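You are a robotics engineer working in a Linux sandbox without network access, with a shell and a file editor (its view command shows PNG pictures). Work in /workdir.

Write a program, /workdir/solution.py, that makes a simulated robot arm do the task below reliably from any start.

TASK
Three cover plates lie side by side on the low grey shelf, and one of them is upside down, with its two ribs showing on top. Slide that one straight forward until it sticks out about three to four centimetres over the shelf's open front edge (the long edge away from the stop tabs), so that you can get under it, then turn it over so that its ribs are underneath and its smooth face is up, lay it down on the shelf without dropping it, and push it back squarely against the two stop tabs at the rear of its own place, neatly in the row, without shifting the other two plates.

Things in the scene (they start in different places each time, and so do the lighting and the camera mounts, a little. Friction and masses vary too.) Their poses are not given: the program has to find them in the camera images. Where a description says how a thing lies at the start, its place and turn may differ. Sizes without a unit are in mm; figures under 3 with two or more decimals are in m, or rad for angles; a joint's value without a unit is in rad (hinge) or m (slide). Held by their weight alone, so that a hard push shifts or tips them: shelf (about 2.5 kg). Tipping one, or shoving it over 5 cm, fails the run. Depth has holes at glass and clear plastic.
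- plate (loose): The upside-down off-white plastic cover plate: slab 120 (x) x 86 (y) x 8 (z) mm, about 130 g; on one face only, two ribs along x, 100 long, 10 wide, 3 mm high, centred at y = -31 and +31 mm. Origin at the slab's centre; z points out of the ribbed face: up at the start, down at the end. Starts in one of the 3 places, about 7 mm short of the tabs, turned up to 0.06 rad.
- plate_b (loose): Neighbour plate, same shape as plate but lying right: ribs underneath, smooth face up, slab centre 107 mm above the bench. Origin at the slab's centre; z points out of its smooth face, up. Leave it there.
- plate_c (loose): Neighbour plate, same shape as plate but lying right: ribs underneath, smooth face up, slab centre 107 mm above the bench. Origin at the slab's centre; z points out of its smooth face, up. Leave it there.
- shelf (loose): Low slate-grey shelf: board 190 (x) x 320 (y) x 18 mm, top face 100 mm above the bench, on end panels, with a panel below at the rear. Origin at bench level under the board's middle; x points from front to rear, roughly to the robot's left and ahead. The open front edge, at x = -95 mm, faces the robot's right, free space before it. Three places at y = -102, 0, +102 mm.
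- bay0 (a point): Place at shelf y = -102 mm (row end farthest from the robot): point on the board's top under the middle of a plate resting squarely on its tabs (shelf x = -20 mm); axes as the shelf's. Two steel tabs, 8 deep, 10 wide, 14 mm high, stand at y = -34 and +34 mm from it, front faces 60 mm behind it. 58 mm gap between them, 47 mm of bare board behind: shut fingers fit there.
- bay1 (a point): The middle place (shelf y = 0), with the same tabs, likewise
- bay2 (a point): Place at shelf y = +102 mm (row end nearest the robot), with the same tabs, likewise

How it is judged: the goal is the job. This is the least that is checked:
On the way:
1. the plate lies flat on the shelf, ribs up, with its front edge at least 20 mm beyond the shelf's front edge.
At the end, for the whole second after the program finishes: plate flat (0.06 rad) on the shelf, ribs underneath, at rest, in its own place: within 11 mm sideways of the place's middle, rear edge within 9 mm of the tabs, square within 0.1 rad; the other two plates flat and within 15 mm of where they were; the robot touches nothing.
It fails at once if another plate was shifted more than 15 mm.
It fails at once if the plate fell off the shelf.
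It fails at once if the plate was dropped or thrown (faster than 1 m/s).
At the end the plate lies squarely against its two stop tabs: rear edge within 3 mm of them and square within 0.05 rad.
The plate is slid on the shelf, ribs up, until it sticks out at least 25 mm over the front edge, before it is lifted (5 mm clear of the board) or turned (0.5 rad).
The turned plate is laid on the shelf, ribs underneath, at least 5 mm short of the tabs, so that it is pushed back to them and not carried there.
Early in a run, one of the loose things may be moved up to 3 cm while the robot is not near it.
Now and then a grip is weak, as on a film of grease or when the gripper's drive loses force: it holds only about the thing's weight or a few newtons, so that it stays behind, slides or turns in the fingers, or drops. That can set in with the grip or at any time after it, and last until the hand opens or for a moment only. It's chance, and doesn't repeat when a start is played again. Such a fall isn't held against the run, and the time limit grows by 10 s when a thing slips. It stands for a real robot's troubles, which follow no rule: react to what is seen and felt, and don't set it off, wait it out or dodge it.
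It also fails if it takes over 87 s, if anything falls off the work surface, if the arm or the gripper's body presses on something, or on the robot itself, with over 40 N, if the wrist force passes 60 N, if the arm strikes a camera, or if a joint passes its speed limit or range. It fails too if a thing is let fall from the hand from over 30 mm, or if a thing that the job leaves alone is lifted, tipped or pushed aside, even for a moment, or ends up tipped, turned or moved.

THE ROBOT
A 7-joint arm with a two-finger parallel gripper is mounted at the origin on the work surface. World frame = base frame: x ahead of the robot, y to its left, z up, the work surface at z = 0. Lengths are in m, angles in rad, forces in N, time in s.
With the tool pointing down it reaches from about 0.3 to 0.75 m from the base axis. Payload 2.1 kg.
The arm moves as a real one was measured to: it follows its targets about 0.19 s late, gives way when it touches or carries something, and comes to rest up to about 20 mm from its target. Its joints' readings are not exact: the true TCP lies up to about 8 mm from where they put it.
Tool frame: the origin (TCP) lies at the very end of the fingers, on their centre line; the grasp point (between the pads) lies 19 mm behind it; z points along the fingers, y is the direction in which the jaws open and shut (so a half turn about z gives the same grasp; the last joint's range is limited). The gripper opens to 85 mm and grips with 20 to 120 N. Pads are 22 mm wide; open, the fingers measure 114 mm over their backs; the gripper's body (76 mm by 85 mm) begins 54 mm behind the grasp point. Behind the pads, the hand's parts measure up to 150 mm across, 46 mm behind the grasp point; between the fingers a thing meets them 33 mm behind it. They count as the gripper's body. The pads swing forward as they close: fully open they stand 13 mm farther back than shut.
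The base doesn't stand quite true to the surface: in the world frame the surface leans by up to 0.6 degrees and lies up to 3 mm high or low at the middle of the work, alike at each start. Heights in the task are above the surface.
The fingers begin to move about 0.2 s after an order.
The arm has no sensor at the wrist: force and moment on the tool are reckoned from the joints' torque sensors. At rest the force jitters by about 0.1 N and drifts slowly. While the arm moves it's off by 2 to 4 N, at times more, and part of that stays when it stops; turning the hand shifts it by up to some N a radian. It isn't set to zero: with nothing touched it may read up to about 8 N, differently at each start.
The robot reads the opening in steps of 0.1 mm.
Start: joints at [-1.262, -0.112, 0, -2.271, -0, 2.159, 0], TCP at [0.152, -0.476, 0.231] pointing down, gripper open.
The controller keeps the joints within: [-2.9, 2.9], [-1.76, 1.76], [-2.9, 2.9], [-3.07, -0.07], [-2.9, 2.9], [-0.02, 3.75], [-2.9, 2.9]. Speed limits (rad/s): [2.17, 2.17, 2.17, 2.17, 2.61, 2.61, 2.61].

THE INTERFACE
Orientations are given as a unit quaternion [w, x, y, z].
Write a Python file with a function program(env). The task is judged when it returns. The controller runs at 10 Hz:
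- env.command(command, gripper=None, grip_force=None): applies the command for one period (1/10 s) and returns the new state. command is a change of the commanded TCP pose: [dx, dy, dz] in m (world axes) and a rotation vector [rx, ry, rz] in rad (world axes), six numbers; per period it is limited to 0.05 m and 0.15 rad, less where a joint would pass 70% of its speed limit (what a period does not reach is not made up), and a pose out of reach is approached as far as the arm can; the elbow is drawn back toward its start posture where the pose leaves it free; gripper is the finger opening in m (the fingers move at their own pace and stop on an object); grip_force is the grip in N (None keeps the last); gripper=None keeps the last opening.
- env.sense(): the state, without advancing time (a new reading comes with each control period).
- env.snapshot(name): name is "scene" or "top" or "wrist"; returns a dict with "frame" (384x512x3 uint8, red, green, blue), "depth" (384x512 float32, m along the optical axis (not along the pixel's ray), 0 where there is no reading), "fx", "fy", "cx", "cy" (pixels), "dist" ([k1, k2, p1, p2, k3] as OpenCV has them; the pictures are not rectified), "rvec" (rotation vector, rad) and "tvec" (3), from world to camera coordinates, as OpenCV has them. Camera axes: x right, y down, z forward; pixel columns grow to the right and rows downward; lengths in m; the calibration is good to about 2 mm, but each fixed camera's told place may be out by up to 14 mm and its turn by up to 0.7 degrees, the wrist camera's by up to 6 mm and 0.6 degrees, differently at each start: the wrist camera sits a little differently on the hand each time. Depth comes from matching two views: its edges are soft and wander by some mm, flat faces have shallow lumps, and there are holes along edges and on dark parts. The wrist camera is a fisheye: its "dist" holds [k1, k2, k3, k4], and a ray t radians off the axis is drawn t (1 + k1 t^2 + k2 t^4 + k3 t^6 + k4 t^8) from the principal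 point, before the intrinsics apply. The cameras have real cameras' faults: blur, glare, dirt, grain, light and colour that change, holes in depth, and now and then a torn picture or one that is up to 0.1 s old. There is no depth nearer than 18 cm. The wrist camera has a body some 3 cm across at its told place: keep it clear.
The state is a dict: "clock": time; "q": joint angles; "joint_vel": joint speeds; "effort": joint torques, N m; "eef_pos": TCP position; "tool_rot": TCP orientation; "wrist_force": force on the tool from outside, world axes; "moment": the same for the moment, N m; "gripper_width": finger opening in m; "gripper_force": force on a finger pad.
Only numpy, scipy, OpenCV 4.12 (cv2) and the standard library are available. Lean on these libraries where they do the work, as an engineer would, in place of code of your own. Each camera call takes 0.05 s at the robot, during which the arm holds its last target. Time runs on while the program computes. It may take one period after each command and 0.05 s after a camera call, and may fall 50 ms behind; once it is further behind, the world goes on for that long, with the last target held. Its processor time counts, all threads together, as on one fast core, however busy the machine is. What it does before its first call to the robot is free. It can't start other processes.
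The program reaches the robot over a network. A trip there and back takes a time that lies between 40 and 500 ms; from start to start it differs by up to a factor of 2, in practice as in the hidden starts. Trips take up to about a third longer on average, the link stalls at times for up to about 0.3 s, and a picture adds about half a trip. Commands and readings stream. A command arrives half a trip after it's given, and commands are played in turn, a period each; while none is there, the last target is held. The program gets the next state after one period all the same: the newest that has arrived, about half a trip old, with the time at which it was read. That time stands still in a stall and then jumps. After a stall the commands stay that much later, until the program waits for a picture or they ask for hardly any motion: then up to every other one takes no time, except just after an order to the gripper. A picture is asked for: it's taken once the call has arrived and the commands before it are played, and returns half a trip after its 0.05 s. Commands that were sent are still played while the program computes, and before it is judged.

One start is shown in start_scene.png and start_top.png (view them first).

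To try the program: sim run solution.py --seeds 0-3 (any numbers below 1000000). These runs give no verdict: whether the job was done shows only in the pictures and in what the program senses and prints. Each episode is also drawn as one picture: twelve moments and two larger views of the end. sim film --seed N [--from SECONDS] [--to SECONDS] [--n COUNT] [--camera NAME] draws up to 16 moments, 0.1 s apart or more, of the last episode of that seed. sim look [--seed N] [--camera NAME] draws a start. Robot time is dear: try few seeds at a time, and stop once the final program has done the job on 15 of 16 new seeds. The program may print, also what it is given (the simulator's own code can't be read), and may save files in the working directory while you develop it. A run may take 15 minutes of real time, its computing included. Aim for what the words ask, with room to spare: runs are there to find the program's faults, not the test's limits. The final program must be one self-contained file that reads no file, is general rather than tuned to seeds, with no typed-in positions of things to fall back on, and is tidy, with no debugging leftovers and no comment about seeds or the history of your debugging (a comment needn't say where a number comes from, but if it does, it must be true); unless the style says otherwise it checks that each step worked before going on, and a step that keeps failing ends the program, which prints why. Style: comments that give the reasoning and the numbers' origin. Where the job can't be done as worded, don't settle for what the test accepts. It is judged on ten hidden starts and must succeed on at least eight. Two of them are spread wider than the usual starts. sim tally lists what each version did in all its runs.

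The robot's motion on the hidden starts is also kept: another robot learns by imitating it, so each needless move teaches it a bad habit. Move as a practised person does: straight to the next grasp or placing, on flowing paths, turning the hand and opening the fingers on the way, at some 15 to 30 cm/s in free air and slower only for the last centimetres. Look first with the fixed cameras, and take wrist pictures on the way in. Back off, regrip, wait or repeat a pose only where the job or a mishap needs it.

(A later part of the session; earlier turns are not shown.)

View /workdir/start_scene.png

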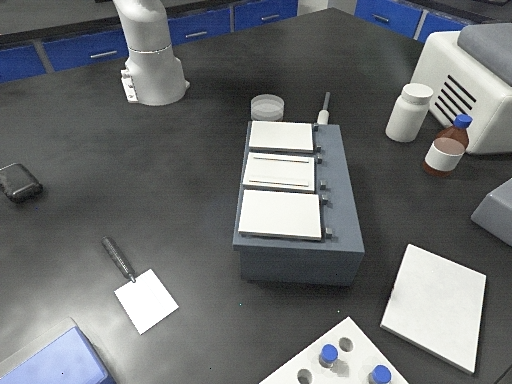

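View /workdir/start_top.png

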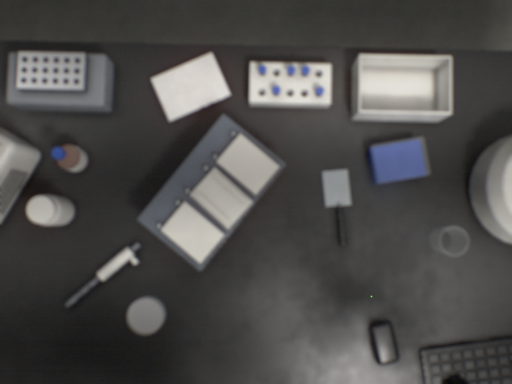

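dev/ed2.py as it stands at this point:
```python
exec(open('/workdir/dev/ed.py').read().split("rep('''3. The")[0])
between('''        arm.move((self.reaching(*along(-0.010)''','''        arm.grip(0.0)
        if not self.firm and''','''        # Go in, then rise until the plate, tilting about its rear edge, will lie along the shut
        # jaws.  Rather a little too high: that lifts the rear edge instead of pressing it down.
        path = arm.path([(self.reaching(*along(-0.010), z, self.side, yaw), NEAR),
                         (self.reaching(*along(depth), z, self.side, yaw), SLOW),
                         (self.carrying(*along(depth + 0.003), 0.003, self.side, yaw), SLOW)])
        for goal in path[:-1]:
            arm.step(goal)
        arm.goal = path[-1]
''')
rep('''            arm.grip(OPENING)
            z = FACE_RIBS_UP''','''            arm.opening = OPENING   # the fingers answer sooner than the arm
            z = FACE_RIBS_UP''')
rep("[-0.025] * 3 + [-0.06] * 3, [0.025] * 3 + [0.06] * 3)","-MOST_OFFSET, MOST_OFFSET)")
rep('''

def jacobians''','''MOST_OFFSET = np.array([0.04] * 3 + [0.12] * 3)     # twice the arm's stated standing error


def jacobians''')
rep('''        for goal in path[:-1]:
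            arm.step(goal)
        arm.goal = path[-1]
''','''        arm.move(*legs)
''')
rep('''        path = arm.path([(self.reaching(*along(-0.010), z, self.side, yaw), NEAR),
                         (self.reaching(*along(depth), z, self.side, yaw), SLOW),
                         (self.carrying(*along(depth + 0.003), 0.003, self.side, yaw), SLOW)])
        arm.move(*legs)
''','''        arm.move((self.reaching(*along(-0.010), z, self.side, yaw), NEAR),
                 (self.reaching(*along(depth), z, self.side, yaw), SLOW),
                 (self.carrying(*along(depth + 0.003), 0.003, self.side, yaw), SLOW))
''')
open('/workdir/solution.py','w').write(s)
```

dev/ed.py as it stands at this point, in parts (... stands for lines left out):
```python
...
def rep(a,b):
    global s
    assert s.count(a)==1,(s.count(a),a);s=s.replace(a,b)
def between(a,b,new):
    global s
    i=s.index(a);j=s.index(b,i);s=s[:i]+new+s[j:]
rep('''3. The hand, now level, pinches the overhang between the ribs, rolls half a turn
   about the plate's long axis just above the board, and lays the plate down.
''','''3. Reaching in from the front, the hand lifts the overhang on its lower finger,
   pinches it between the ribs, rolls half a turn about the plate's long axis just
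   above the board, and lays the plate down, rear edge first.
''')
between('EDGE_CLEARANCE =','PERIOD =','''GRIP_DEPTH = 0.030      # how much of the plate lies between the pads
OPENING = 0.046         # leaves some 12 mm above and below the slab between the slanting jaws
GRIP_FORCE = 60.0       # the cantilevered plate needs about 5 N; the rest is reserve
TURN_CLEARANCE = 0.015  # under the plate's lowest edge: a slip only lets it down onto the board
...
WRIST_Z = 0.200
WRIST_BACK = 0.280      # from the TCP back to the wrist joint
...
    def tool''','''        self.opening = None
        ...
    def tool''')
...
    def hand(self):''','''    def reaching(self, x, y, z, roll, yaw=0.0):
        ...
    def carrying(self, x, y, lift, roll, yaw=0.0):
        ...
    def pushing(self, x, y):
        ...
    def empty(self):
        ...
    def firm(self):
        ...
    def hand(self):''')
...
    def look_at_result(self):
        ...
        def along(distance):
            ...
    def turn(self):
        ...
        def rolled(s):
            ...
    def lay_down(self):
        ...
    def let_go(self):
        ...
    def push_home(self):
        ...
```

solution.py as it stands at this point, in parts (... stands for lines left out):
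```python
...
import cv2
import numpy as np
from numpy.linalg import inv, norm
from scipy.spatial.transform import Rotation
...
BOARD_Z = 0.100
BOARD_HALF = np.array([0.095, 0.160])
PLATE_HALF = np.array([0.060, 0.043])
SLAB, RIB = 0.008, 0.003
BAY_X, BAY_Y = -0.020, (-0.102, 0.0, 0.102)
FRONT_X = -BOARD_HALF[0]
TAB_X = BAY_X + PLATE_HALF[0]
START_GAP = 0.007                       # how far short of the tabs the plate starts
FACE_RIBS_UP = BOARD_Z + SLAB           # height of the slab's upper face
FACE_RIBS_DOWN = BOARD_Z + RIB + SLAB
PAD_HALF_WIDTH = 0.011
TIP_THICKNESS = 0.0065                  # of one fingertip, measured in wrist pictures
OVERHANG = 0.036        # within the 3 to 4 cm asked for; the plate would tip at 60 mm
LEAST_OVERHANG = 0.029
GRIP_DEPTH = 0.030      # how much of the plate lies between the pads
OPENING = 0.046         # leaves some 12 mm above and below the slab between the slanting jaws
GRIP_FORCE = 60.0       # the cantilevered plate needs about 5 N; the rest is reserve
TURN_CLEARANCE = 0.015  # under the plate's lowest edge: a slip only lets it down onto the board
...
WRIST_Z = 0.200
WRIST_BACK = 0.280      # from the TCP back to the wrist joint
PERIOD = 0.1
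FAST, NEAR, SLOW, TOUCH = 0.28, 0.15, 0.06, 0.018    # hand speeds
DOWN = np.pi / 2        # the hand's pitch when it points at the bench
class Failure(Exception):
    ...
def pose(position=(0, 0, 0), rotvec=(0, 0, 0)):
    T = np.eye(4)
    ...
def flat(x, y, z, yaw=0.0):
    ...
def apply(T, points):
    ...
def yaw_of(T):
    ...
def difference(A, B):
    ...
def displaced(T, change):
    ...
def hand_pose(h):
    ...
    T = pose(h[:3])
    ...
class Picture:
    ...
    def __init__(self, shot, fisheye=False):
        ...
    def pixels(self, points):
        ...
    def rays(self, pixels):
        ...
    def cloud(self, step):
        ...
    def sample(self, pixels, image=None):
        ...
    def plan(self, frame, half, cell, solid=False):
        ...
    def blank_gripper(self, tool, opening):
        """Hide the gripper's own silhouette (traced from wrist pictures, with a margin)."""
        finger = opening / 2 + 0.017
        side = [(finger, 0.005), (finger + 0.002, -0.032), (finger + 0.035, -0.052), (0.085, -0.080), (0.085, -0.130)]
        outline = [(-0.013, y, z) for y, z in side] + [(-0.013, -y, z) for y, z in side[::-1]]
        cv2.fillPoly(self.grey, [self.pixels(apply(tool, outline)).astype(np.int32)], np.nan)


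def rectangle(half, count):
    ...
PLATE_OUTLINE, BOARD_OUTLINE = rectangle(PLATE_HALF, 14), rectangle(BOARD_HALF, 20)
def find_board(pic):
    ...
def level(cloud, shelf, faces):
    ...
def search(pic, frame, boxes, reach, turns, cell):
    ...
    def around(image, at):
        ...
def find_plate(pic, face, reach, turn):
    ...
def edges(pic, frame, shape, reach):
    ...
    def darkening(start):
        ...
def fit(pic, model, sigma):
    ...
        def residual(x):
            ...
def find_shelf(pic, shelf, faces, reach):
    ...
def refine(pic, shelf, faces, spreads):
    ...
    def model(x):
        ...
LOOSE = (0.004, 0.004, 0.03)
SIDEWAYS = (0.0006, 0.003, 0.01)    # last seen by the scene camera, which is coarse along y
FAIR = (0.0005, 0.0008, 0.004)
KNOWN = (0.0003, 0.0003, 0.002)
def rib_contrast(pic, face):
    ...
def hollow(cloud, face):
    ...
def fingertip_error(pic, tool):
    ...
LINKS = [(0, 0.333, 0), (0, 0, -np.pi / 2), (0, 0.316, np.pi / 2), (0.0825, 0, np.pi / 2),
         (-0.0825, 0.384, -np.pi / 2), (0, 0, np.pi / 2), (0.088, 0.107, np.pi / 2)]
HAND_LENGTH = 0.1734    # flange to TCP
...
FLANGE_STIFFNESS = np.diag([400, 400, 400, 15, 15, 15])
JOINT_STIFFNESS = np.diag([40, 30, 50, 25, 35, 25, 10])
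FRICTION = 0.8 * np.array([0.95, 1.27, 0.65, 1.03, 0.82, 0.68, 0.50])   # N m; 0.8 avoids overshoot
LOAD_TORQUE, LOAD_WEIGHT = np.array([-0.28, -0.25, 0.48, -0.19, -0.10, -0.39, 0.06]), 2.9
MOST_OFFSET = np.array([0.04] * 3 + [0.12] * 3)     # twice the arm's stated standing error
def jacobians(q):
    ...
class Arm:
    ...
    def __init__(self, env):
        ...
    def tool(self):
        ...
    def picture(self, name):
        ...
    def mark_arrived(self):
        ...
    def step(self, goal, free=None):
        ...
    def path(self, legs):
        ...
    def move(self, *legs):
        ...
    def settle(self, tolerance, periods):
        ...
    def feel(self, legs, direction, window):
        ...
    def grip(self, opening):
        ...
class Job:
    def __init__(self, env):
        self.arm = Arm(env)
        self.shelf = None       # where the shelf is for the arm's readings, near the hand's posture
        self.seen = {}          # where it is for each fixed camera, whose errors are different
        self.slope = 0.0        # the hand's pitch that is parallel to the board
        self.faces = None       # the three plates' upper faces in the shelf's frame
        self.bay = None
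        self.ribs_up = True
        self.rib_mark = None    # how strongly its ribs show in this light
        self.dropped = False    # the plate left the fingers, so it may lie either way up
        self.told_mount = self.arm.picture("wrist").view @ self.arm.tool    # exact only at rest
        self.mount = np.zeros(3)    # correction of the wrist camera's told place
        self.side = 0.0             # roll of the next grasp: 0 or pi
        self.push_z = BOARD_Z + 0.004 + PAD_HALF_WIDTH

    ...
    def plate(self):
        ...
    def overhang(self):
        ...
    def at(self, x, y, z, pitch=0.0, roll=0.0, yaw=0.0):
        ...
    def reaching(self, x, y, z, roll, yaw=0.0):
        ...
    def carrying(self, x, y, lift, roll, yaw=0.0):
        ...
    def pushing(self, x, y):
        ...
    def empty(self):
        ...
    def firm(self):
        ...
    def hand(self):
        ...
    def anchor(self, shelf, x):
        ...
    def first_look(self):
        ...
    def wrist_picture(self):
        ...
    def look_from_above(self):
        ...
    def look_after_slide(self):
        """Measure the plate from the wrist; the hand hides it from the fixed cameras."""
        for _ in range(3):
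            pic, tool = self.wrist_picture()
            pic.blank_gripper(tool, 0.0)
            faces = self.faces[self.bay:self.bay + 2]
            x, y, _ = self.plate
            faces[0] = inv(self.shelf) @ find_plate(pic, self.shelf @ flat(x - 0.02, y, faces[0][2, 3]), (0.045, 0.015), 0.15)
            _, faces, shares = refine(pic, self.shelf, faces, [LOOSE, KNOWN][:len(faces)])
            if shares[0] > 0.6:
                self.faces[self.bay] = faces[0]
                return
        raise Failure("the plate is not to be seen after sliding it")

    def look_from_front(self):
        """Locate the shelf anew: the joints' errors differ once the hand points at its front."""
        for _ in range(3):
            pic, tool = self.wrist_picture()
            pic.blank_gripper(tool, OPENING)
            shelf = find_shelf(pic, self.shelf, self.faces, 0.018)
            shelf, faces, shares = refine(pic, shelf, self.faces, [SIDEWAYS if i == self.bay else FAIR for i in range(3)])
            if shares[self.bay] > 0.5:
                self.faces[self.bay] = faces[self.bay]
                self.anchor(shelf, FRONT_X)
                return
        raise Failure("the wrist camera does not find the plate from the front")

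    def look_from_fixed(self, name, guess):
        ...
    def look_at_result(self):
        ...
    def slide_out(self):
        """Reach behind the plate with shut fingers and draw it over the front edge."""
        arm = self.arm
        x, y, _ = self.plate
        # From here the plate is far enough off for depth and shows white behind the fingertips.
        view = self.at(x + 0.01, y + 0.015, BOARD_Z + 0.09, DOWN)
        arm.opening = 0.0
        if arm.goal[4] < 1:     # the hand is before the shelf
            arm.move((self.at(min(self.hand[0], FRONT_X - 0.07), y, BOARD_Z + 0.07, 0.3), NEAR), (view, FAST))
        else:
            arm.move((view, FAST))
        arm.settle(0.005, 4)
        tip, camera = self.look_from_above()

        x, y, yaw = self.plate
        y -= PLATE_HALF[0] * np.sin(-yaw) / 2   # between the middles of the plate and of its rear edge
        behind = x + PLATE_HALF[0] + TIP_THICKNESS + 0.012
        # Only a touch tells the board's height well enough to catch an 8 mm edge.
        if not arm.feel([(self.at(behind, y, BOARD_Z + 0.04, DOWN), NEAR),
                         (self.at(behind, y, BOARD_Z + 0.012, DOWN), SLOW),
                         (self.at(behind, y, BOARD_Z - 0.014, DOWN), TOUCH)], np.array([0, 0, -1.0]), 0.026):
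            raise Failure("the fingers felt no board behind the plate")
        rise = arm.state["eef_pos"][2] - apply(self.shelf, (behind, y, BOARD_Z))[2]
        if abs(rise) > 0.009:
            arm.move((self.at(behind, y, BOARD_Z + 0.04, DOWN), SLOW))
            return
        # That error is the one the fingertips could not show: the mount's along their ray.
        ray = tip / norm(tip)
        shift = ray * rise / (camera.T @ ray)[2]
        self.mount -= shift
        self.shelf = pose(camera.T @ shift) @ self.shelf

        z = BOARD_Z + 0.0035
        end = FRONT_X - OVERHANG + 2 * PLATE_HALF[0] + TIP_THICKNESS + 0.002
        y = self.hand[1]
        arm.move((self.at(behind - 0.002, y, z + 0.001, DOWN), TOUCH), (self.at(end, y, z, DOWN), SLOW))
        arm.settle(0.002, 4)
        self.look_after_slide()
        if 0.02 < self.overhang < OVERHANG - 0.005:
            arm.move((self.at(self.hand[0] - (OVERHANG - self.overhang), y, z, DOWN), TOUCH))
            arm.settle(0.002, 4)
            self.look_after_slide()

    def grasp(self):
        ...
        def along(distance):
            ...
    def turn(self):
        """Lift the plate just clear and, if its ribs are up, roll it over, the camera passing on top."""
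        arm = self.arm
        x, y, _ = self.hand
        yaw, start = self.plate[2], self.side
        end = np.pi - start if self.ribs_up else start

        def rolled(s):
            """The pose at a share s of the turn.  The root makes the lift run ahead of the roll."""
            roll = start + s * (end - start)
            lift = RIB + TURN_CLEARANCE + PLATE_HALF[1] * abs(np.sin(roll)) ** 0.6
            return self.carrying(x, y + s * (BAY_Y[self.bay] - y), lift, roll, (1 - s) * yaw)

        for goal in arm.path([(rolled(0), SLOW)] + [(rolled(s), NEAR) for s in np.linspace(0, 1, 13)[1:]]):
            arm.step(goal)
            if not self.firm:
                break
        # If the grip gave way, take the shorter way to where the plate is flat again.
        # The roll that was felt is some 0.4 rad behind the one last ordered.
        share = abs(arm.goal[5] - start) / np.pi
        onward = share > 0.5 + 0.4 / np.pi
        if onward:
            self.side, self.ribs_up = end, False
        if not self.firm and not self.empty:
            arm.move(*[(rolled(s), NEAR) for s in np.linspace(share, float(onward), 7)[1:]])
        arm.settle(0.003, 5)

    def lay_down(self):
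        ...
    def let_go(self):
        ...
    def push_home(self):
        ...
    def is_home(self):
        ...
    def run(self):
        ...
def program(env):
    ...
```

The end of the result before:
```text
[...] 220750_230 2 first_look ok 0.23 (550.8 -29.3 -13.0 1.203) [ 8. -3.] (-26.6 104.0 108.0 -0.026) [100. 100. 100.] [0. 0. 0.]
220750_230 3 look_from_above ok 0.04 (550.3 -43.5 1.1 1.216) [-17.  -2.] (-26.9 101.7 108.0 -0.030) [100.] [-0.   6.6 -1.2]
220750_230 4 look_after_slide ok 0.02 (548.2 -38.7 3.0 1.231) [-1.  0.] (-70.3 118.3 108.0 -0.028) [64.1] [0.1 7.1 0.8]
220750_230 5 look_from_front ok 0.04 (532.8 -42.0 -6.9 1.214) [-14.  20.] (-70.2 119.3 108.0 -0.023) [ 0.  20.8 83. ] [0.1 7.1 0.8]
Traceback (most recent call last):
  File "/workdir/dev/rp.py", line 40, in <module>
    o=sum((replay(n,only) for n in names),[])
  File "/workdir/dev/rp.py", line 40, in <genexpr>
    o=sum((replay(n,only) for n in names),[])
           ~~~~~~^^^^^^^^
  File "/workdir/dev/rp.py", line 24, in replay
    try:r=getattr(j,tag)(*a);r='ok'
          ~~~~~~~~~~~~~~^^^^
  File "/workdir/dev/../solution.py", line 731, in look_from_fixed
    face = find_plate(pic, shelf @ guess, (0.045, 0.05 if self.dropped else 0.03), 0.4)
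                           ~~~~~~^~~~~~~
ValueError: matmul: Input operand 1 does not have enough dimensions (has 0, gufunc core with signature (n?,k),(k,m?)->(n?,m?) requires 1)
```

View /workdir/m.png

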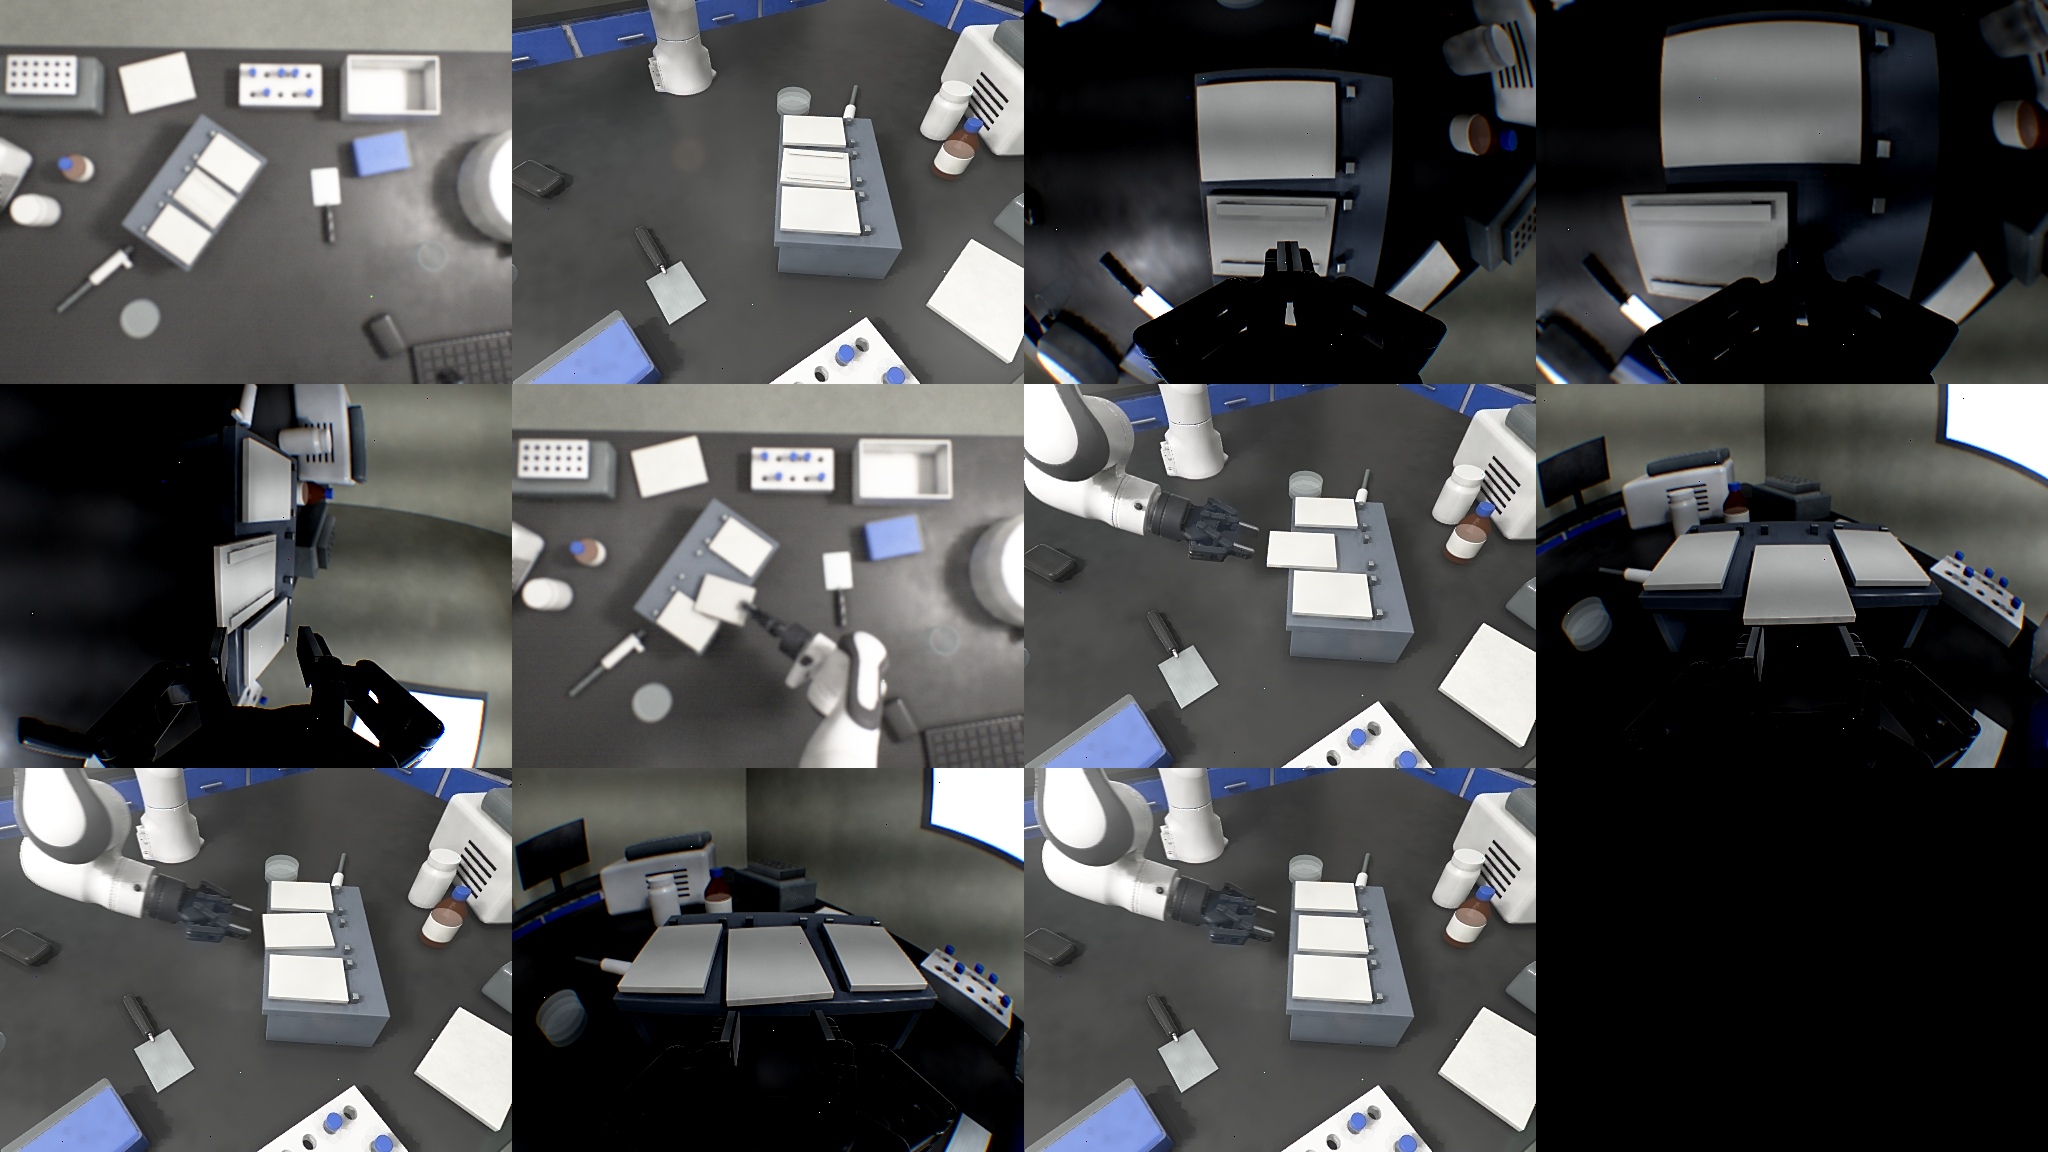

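```bash
cd /workdir/dev; sed -i 's/z=1.3 if/z=1.3 if/' rp.py; python3 rp.py 220750_230 219912_355 219808_138 +above +after +front
```

View /workdir/m.png

```text
220750_230 3 look_from_above ok 0.15 (550.3 -43.5 1.1 1.216) [-17.  -2.] (-26.9 101.7 108.0 -0.030) [100.] [-0.   6.6 -1.2]
220750_230 4 look_after_slide ok 0.02 (548.2 -38.7 3.0 1.231) [-1.  0.] (-70.3 118.3 108.0 -0.028) [64.1] [0.1 7.1 0.8]
220750_230 5 look_from_front ok 0.04 (532.8 -42.0 -6.9 1.214) [-14.  20.] (-70.2 119.3 108.0 -0.023) [ 0.  20.8 83. ] [0.1 7.1 0.8]
220750_230 8 look_from_front ok 0.05 (538.2 -39.4 -5.3 1.220) [-19.  16.] (-65.0 98.1 111.0 -0.028) [ 91.1 100.  100. ] [0.1 7.1 0.8]
219912_355 3 look_from_above ok 0.04 (575.0 -31.4 -2.5 0.923) [-8. -5.] (-27.2 101.8 108.0 -0.045) [100.] [ 2.2  5.7 -1.1]
219912_355 4 look_after_slide ok 0.02 (570.8 -27.1 1.8 0.927) [-0. -2.] (-69.5 99.1 108.0 0.004) [90.9] [2.5 7.1 5. ]
219912_355 5 look_from_front ok 0.04 (554.1 -28.0 -4.3 0.947) [2. 8.] (-69.5 100.0 108.0 0.005) [ 0.  29.2 77.8] [2.5 7.1 5. ]
219912_355 8 look_from_front ok 0.04 (560.5 -23.1 -3.6 0.924) [-14.  13.] (-70.0 99.8 111.0 0.003) [ 96.4 100.  100. ] [2.5 7.1 5. ]
219808_138 3 look_from_above ok 0.04 (610.1 105.0 1.8 0.995) [-12. -10.] (-27.3 101.9 108.0 0.036) [100.] [-0.6  3.2 -0.5]
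219808_138 4 look_after_slide ok 0.02 (605.6 108.5 2.1 0.994) [-1. -0.] (-68.7 103.6 108.0 0.004) [90.6] [-0.6  3.6  1.4]
219808_138 5 look_from_front ok 0.04 (596.2 108.2 -5.0 0.993) [-16.   1.] (-68.7 103.1 108.0 0.006) [  0.   45.8 100. ] [-0.6  3.6  1.4]
219808_138 8 look_from_front ok 0.04 (601.4 113.9 -3.5 0.999) [-15.   3.] (-67.6 110.4 111.0 -0.004) [ 83.9  76.8 100. ] [-0.6  3.6  1.4]
```

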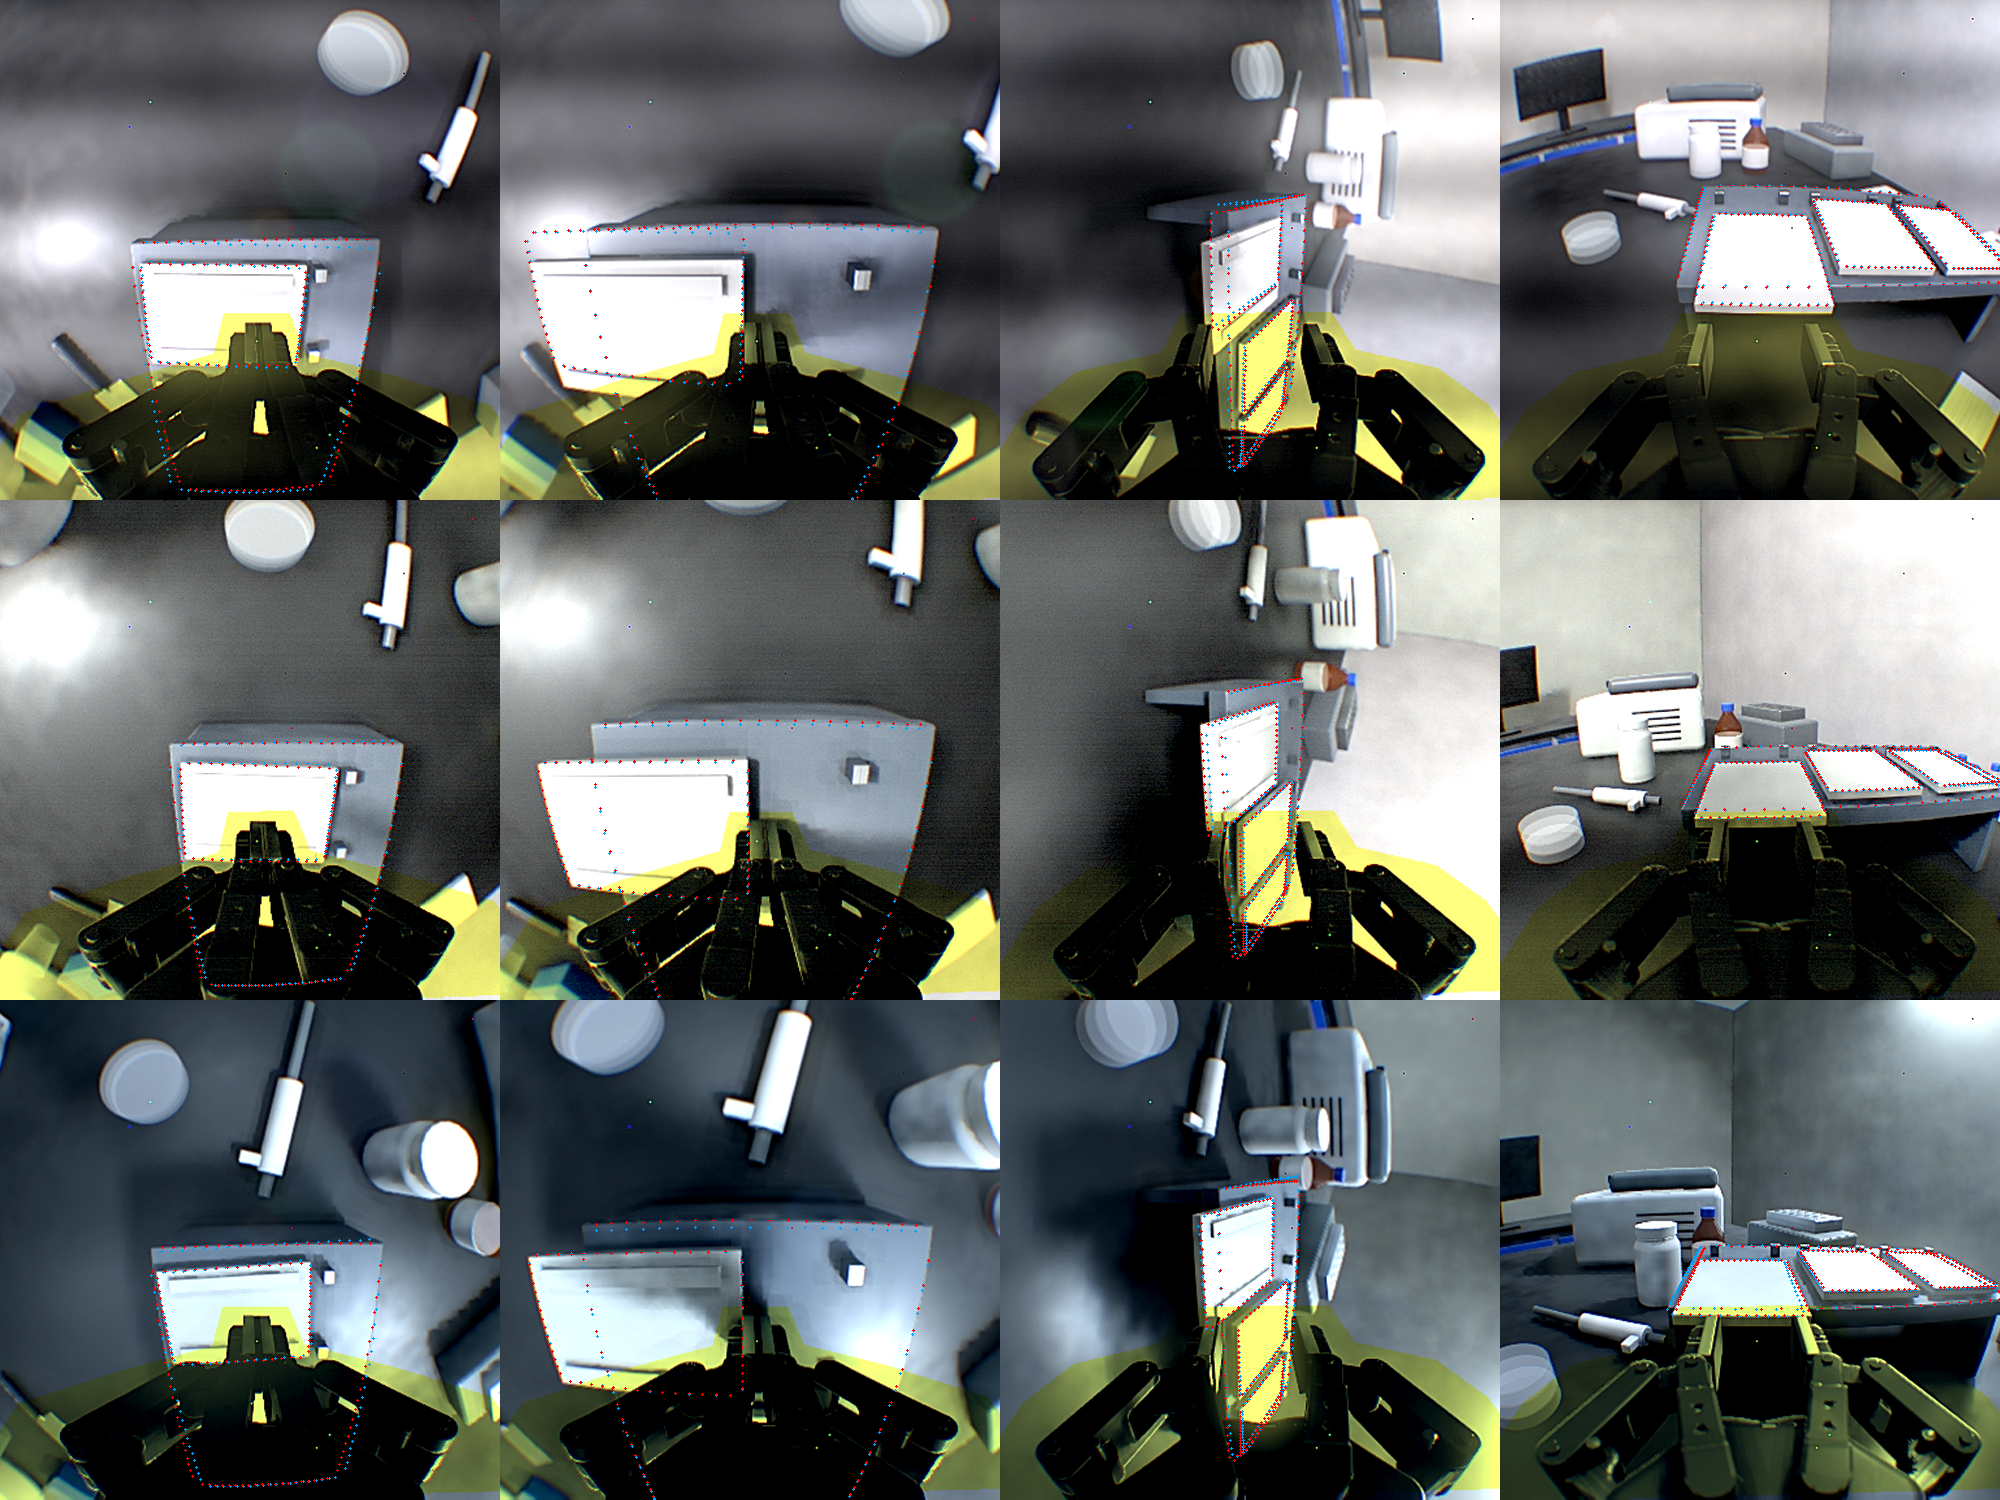

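```bash
cd /workdir; cat > dev/ed4.py <<'E'
exec(open('/workdir/dev/ed.py').read().split("rep('''3. The")[0])
rep('''        cv2.fillPoly(self.grey, [self.pixels(apply(tool, outline)).astype(np.int32)], np.nan)
''','''        slit = max(opening / 2 - 0.003, 0)      # one sees through between the pads
        gap = [(PAD_HALF_WIDTH, y, z) for y, z in ((slit, 0.04), (slit, -0.025), (-slit, -0.025), (-slit, 0.04))]
        hidden = np.zeros(self.grey.shape, np.uint8)
        for polygon, value in ((outline, 1), (gap, opening == 0)):
            cv2.fillPoly(hidden, [self.pixels(apply(tool, polygon)).astype(np.int32)], int(value))
        self.grey[hidden > 0] = np.nan
''')
rep('''        slit = max(opening / 2 - 0.003, 0)      # one sees through between the pads
        gap = [(PAD_HALF_WIDTH, y, z) for y, z in ((slit, 0.04), (slit, -0.025), (-slit, -0.025), (-slit, 0.04))]
        hidden = np.zeros(self.grey.shape, np.uint8)
        for polygon, value in ((outline, 1), (gap, opening == 0)):
            cv2.fillPoly(hidden, [self.pixels(apply(tool, polygon)).astype(np.int32)], int(value))
''','''        hidden = np.zeros(self.grey.shape, np.uint8)
        cv2.fillPoly(hidden, [self.pixels(apply(tool, outline)).astype(np.int32)], 1)
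        if opening > 0:     # one sees through between the pads
            half = opening / 2 - 0.003
            gap = [(PAD_HALF_WIDTH, y, z) for y, z in ((half, 0.04), (half, -0.025), (-half, -0.025), (-half, 0.04))]
            cv2.fillPoly(hidden, [self.pixels(apply(tool, gap)).astype(np.int32)], 0)
''')
rep('''            x, y, _ = self.plate
            faces[0] = inv(self.shelf) @ find_plate(pic, self.shelf @ flat(x - 0.02, y, faces[0][2, 3]), (0.045, 0.015), 0.15)
''','''            # The plate squares itself on the finger, and strays little to the side.  A wider
            # search could take the board's end, 15 mm from it, for its side.
            x, y, yaw = self.plate
            guess = self.shelf @ flat(x - 0.02, y + 0.045 * yaw, faces[0][2, 3])
            faces[0] = inv(self.shelf) @ find_plate(pic, guess, (0.045, 0.006), 0.15)
''')
rep('''            shelf, faces, shares = refine(pic, shelf, self.faces, [SIDEWAYS if i == self.bay else FAIR for i in range(3)])
''','''            spreads = [SIDEWAYS if i == self.bay else FAIR for i in range(3)]
            shelf, faces, shares = refine(pic, shelf, self.faces, spreads)
''')
rep("self.push_z = BOARD_Z + 0.004 + PAD_HALF_WIDTH","self.push_z = BOARD_Z + 0.0135  # the fingertips were found to touch the board 5 mm lower")
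between('''        def rolled(s):''','''        arm.settle(0.003, 5)

    def lay_down''','''        def rolling(first, last):
            """Legs from one share of the turn to another."""
            legs, way = [], np.sign(last - first)
            for s in np.linspace(first, last, 13):
                roll = start + s * (end - start)
                # The root makes the lift run ahead of the roll, which answers faster.
                lift = RIB + TURN_CLEARANCE + PLATE_HALF[1] * abs(np.sin(roll)) ** 0.6
                # Past upright the low edge swings toward a neighbour, too far if the plate has
                # sagged in the fingers; so the hand gives way by up to 15 mm to the other side.
                aside = 0.015 * way * np.sign(end - start) * np.sin(2.6 * max(way * (2 * s - 1), 0))
                legs.append((self.carrying(x, y + s * (BAY_Y[self.bay] - y) - aside, lift, roll, (1 - s) * yaw),
                             NEAR if legs else SLOW))
            return legs

        for goal in arm.path(rolling(0, 1)):
            arm.step(goal)
            if not self.firm:
                break
        # If the grip gave way, take the shorter way to where the plate is flat again.
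        # The hand is some 0.4 rad behind the roll last ordered.
        share = abs(arm.goal[5] - start) / np.pi
        onward = share > 0.5 + 0.4 / np.pi
        if onward:
            self.side, self.ribs_up = end, False
        if not self.firm and not self.empty:
            arm.move(*rolling(share, float(onward)))
''')
open('/workdir/solution.py','w').write(s)
E
python3 dev/ed4.py; cd dev; python3 rp.py 220750_230 219912_355 219808_138 220465_11 220778 220751 +after +front | cut -c1-170;  cp ../m.png ../m2.png; python3 rp.py 219912_806 219912_173 219925 219934 219808_273 219808_611 219808_622 220465_245 220638 +after | cut -c1-170
```

View /workdir/m2.png

```text
220750_230 4 look_after_slide ok 0.09 (548.0 -39.1 3.7 1.232) [-1. -0.] (-69.9 102.5 108.0 -0.012) [100.] [0.1 7.1 0.8]
220750_230 5 look_from_front ok 0.06 (533.5 -41.0 -7.0 1.219) [-14.  19.] (-70.2 119.6 108.0 -0.024) [37.5 87.5 83. ] [0.1 7.1 0.8]
220750_230 8 look_from_front ok 0.05 (538.2 -39.4 -5.3 1.220) [-19.  16.] (-65.0 98.1 111.0 -0.028) [ 91.1 100.  100. ] [0.1 7.1 0.8]
219912_355 4 look_after_slide ok 0.02 (571.1 -26.9 1.4 0.927) [-1. -1.] (-70.0 99.1 108.0 0.002) [93.9] [2.5 7.1 5. ]
219912_355 5 look_from_front ok 0.05 (554.5 -27.1 -5.0 0.947) [4. 9.] (-69.6 99.5 108.0 0.006) [58.3 48.6 77.3] [2.5 7.1 5. ]
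219912_355 8 look_from_front ok 0.04 (560.5 -23.1 -3.6 0.924) [-14.  13.] (-70.0 99.8 111.0 0.003) [ 96.4 100.  100. ] [2.5 7.1 5. ]
219808_138 4 look_after_slide ok 0.02 (605.5 108.5 2.3 0.994) [-1. -0.] (-68.5 103.6 108.0 0.005) [90.6] [-0.6  3.6  1.4]
219808_138 5 look_from_front ok 0.04 (595.6 106.7 -4.4 0.988) [-18.   0.] (-68.5 103.2 108.0 0.006) [ 29.2 100.  100. ] [-0.6  3.6  1.4]
219808_138 8 look_from_front ok 0.04 (601.4 113.9 -3.5 0.999) [-15.   3.] (-67.6 110.4 111.0 -0.004) [ 83.9  76.8 100. ] [-0.6  3.6  1.4]
220465_11 4 look_after_slide ok 0.02 (529.6 -43.4 0.6 1.153) [-9. -2.] (-71.1 -105.7 108.0 0.001) [ 81.8 100. ] [-3.   6.3  7.6]
220465_11 5 look_from_front ok 0.04 (517.4 -44.1 -8.8 1.152) [-28.  19.] (-70.7 -104.7 108.0 -0.003) [100.  100.   95.5] [-3.   6.3  7.6]
220465_11 8 look_from_front ok 0.04 (522.1 -42.7 -5.2 1.157) [-23.  14.] (-70.0 -100.6 111.0 -0.008) [100.  100.   98.2] [-3.   6.3  7.6]
220778 4 look_after_slide ok 0.02 (620.7 47.4 1.1 1.003) [-9. -6.] (-69.5 1.6 108.0 0.011) [100. 100.] [4.2 4.  0.1]
220778 5 look_from_front ok 0.04 (607.1 49.8 -6.5 1.011) [-12.  15.] (-69.2 1.9 108.0 0.011) [ 93.9  95.6 100. ] [4.2 4.  0.1]
220778 8 look_from_front ok 0.04 (610.8 52.4 -4.0 1.008) [-10.  10.] (-71.8 -2.7 111.0 -0.084) [100.  100.   98.2] [4.2 4.  0.1]
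220751 4 look_after_slide ok 0.02 (541.2 -74.5 0.0 1.033) [-9. -1.] (-74.7 -105.8 108.0 -0.017) [63.6 98.2] [-4.1  3.5 -0.2]
220751 5 look_from_front ok 0.04 (531.9 -72.3 -9.9 1.033) [-26.  20.] (-74.0 -105.2 108.0 -0.011) [100.   98.2  95.1] [-4.1  3.5 -0.2]
220751 8 look_from_front ok 0.04 (531.7 -72.9 -6.6 1.040) [-26.  25.] (-72.0 -104.0 111.0 0.001) [100.  100.   98.2] [-4.1  3.5 -0.2]
219912_806 4 look_after_slide ok 0.10 (553.0 19.5 1.7 1.186) [-9. -4.] (-69.9 8.3 108.0 -0.004) [100. 100.] [3.3 3.2 1.1]
219912_173 4 look_after_slide ok 0.03 (578.5 48.8 0.9 0.971) [-11.  -3.] (-71.5 -2.5 108.0 0.001) [ 84.4 100. ] [ 0.9  2.1 -0.7]
219925 4 look_after_slide ok 0.03 (620.5 47.6 1.0 1.003) [-8. -6.] (-73.0 1.3 108.0 0.012) [100. 100.] [4.2 4.  0.2]
219934 4 look_after_slide ok 0.03 (526.5 33.7 0.5 1.211) [-10.  -6.] (-71.5 -100.0 108.0 -0.003) [ 82.4 100. ] [2.4 6.  3. ]
219808_273 4 look_after_slide ok 0.03 (539.6 -81.9 0.8 1.137) [-7. -3.] (-77.9 0.5 108.0 -0.008) [ 84.8 100. ] [ 3.8  4.4 -1. ]
219808_611 4 look_after_slide ok 0.02 (545.5 -44.5 0.2 1.134) [-10.  -4.] (-71.2 -103.3 108.0 -0.033) [ 90.9 100. ] [-0.9  5.2  2.5]
219808_622 4 look_after_slide ok 0.02 (590.8 61.3 2.0 1.113) [-2. -1.] (-69.6 100.1 108.0 -0.010) [90.3] [ 1.3  3.1 -0.8]
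220465_245 4 look_after_slide ok 0.02 (545.8 -44.6 0.5 1.132) [-11.  -5.] (-71.0 -102.6 108.0 -0.011) [ 97. 100.] [-0.8  5.2  2.8]
220638 4 look_after_slide ok 0.02 (553.0 19.4 1.7 1.186) [-9. -5.] (-70.0 8.3 108.0 -0.004) [100. 100.] [3.3 3.2 1. ]
```

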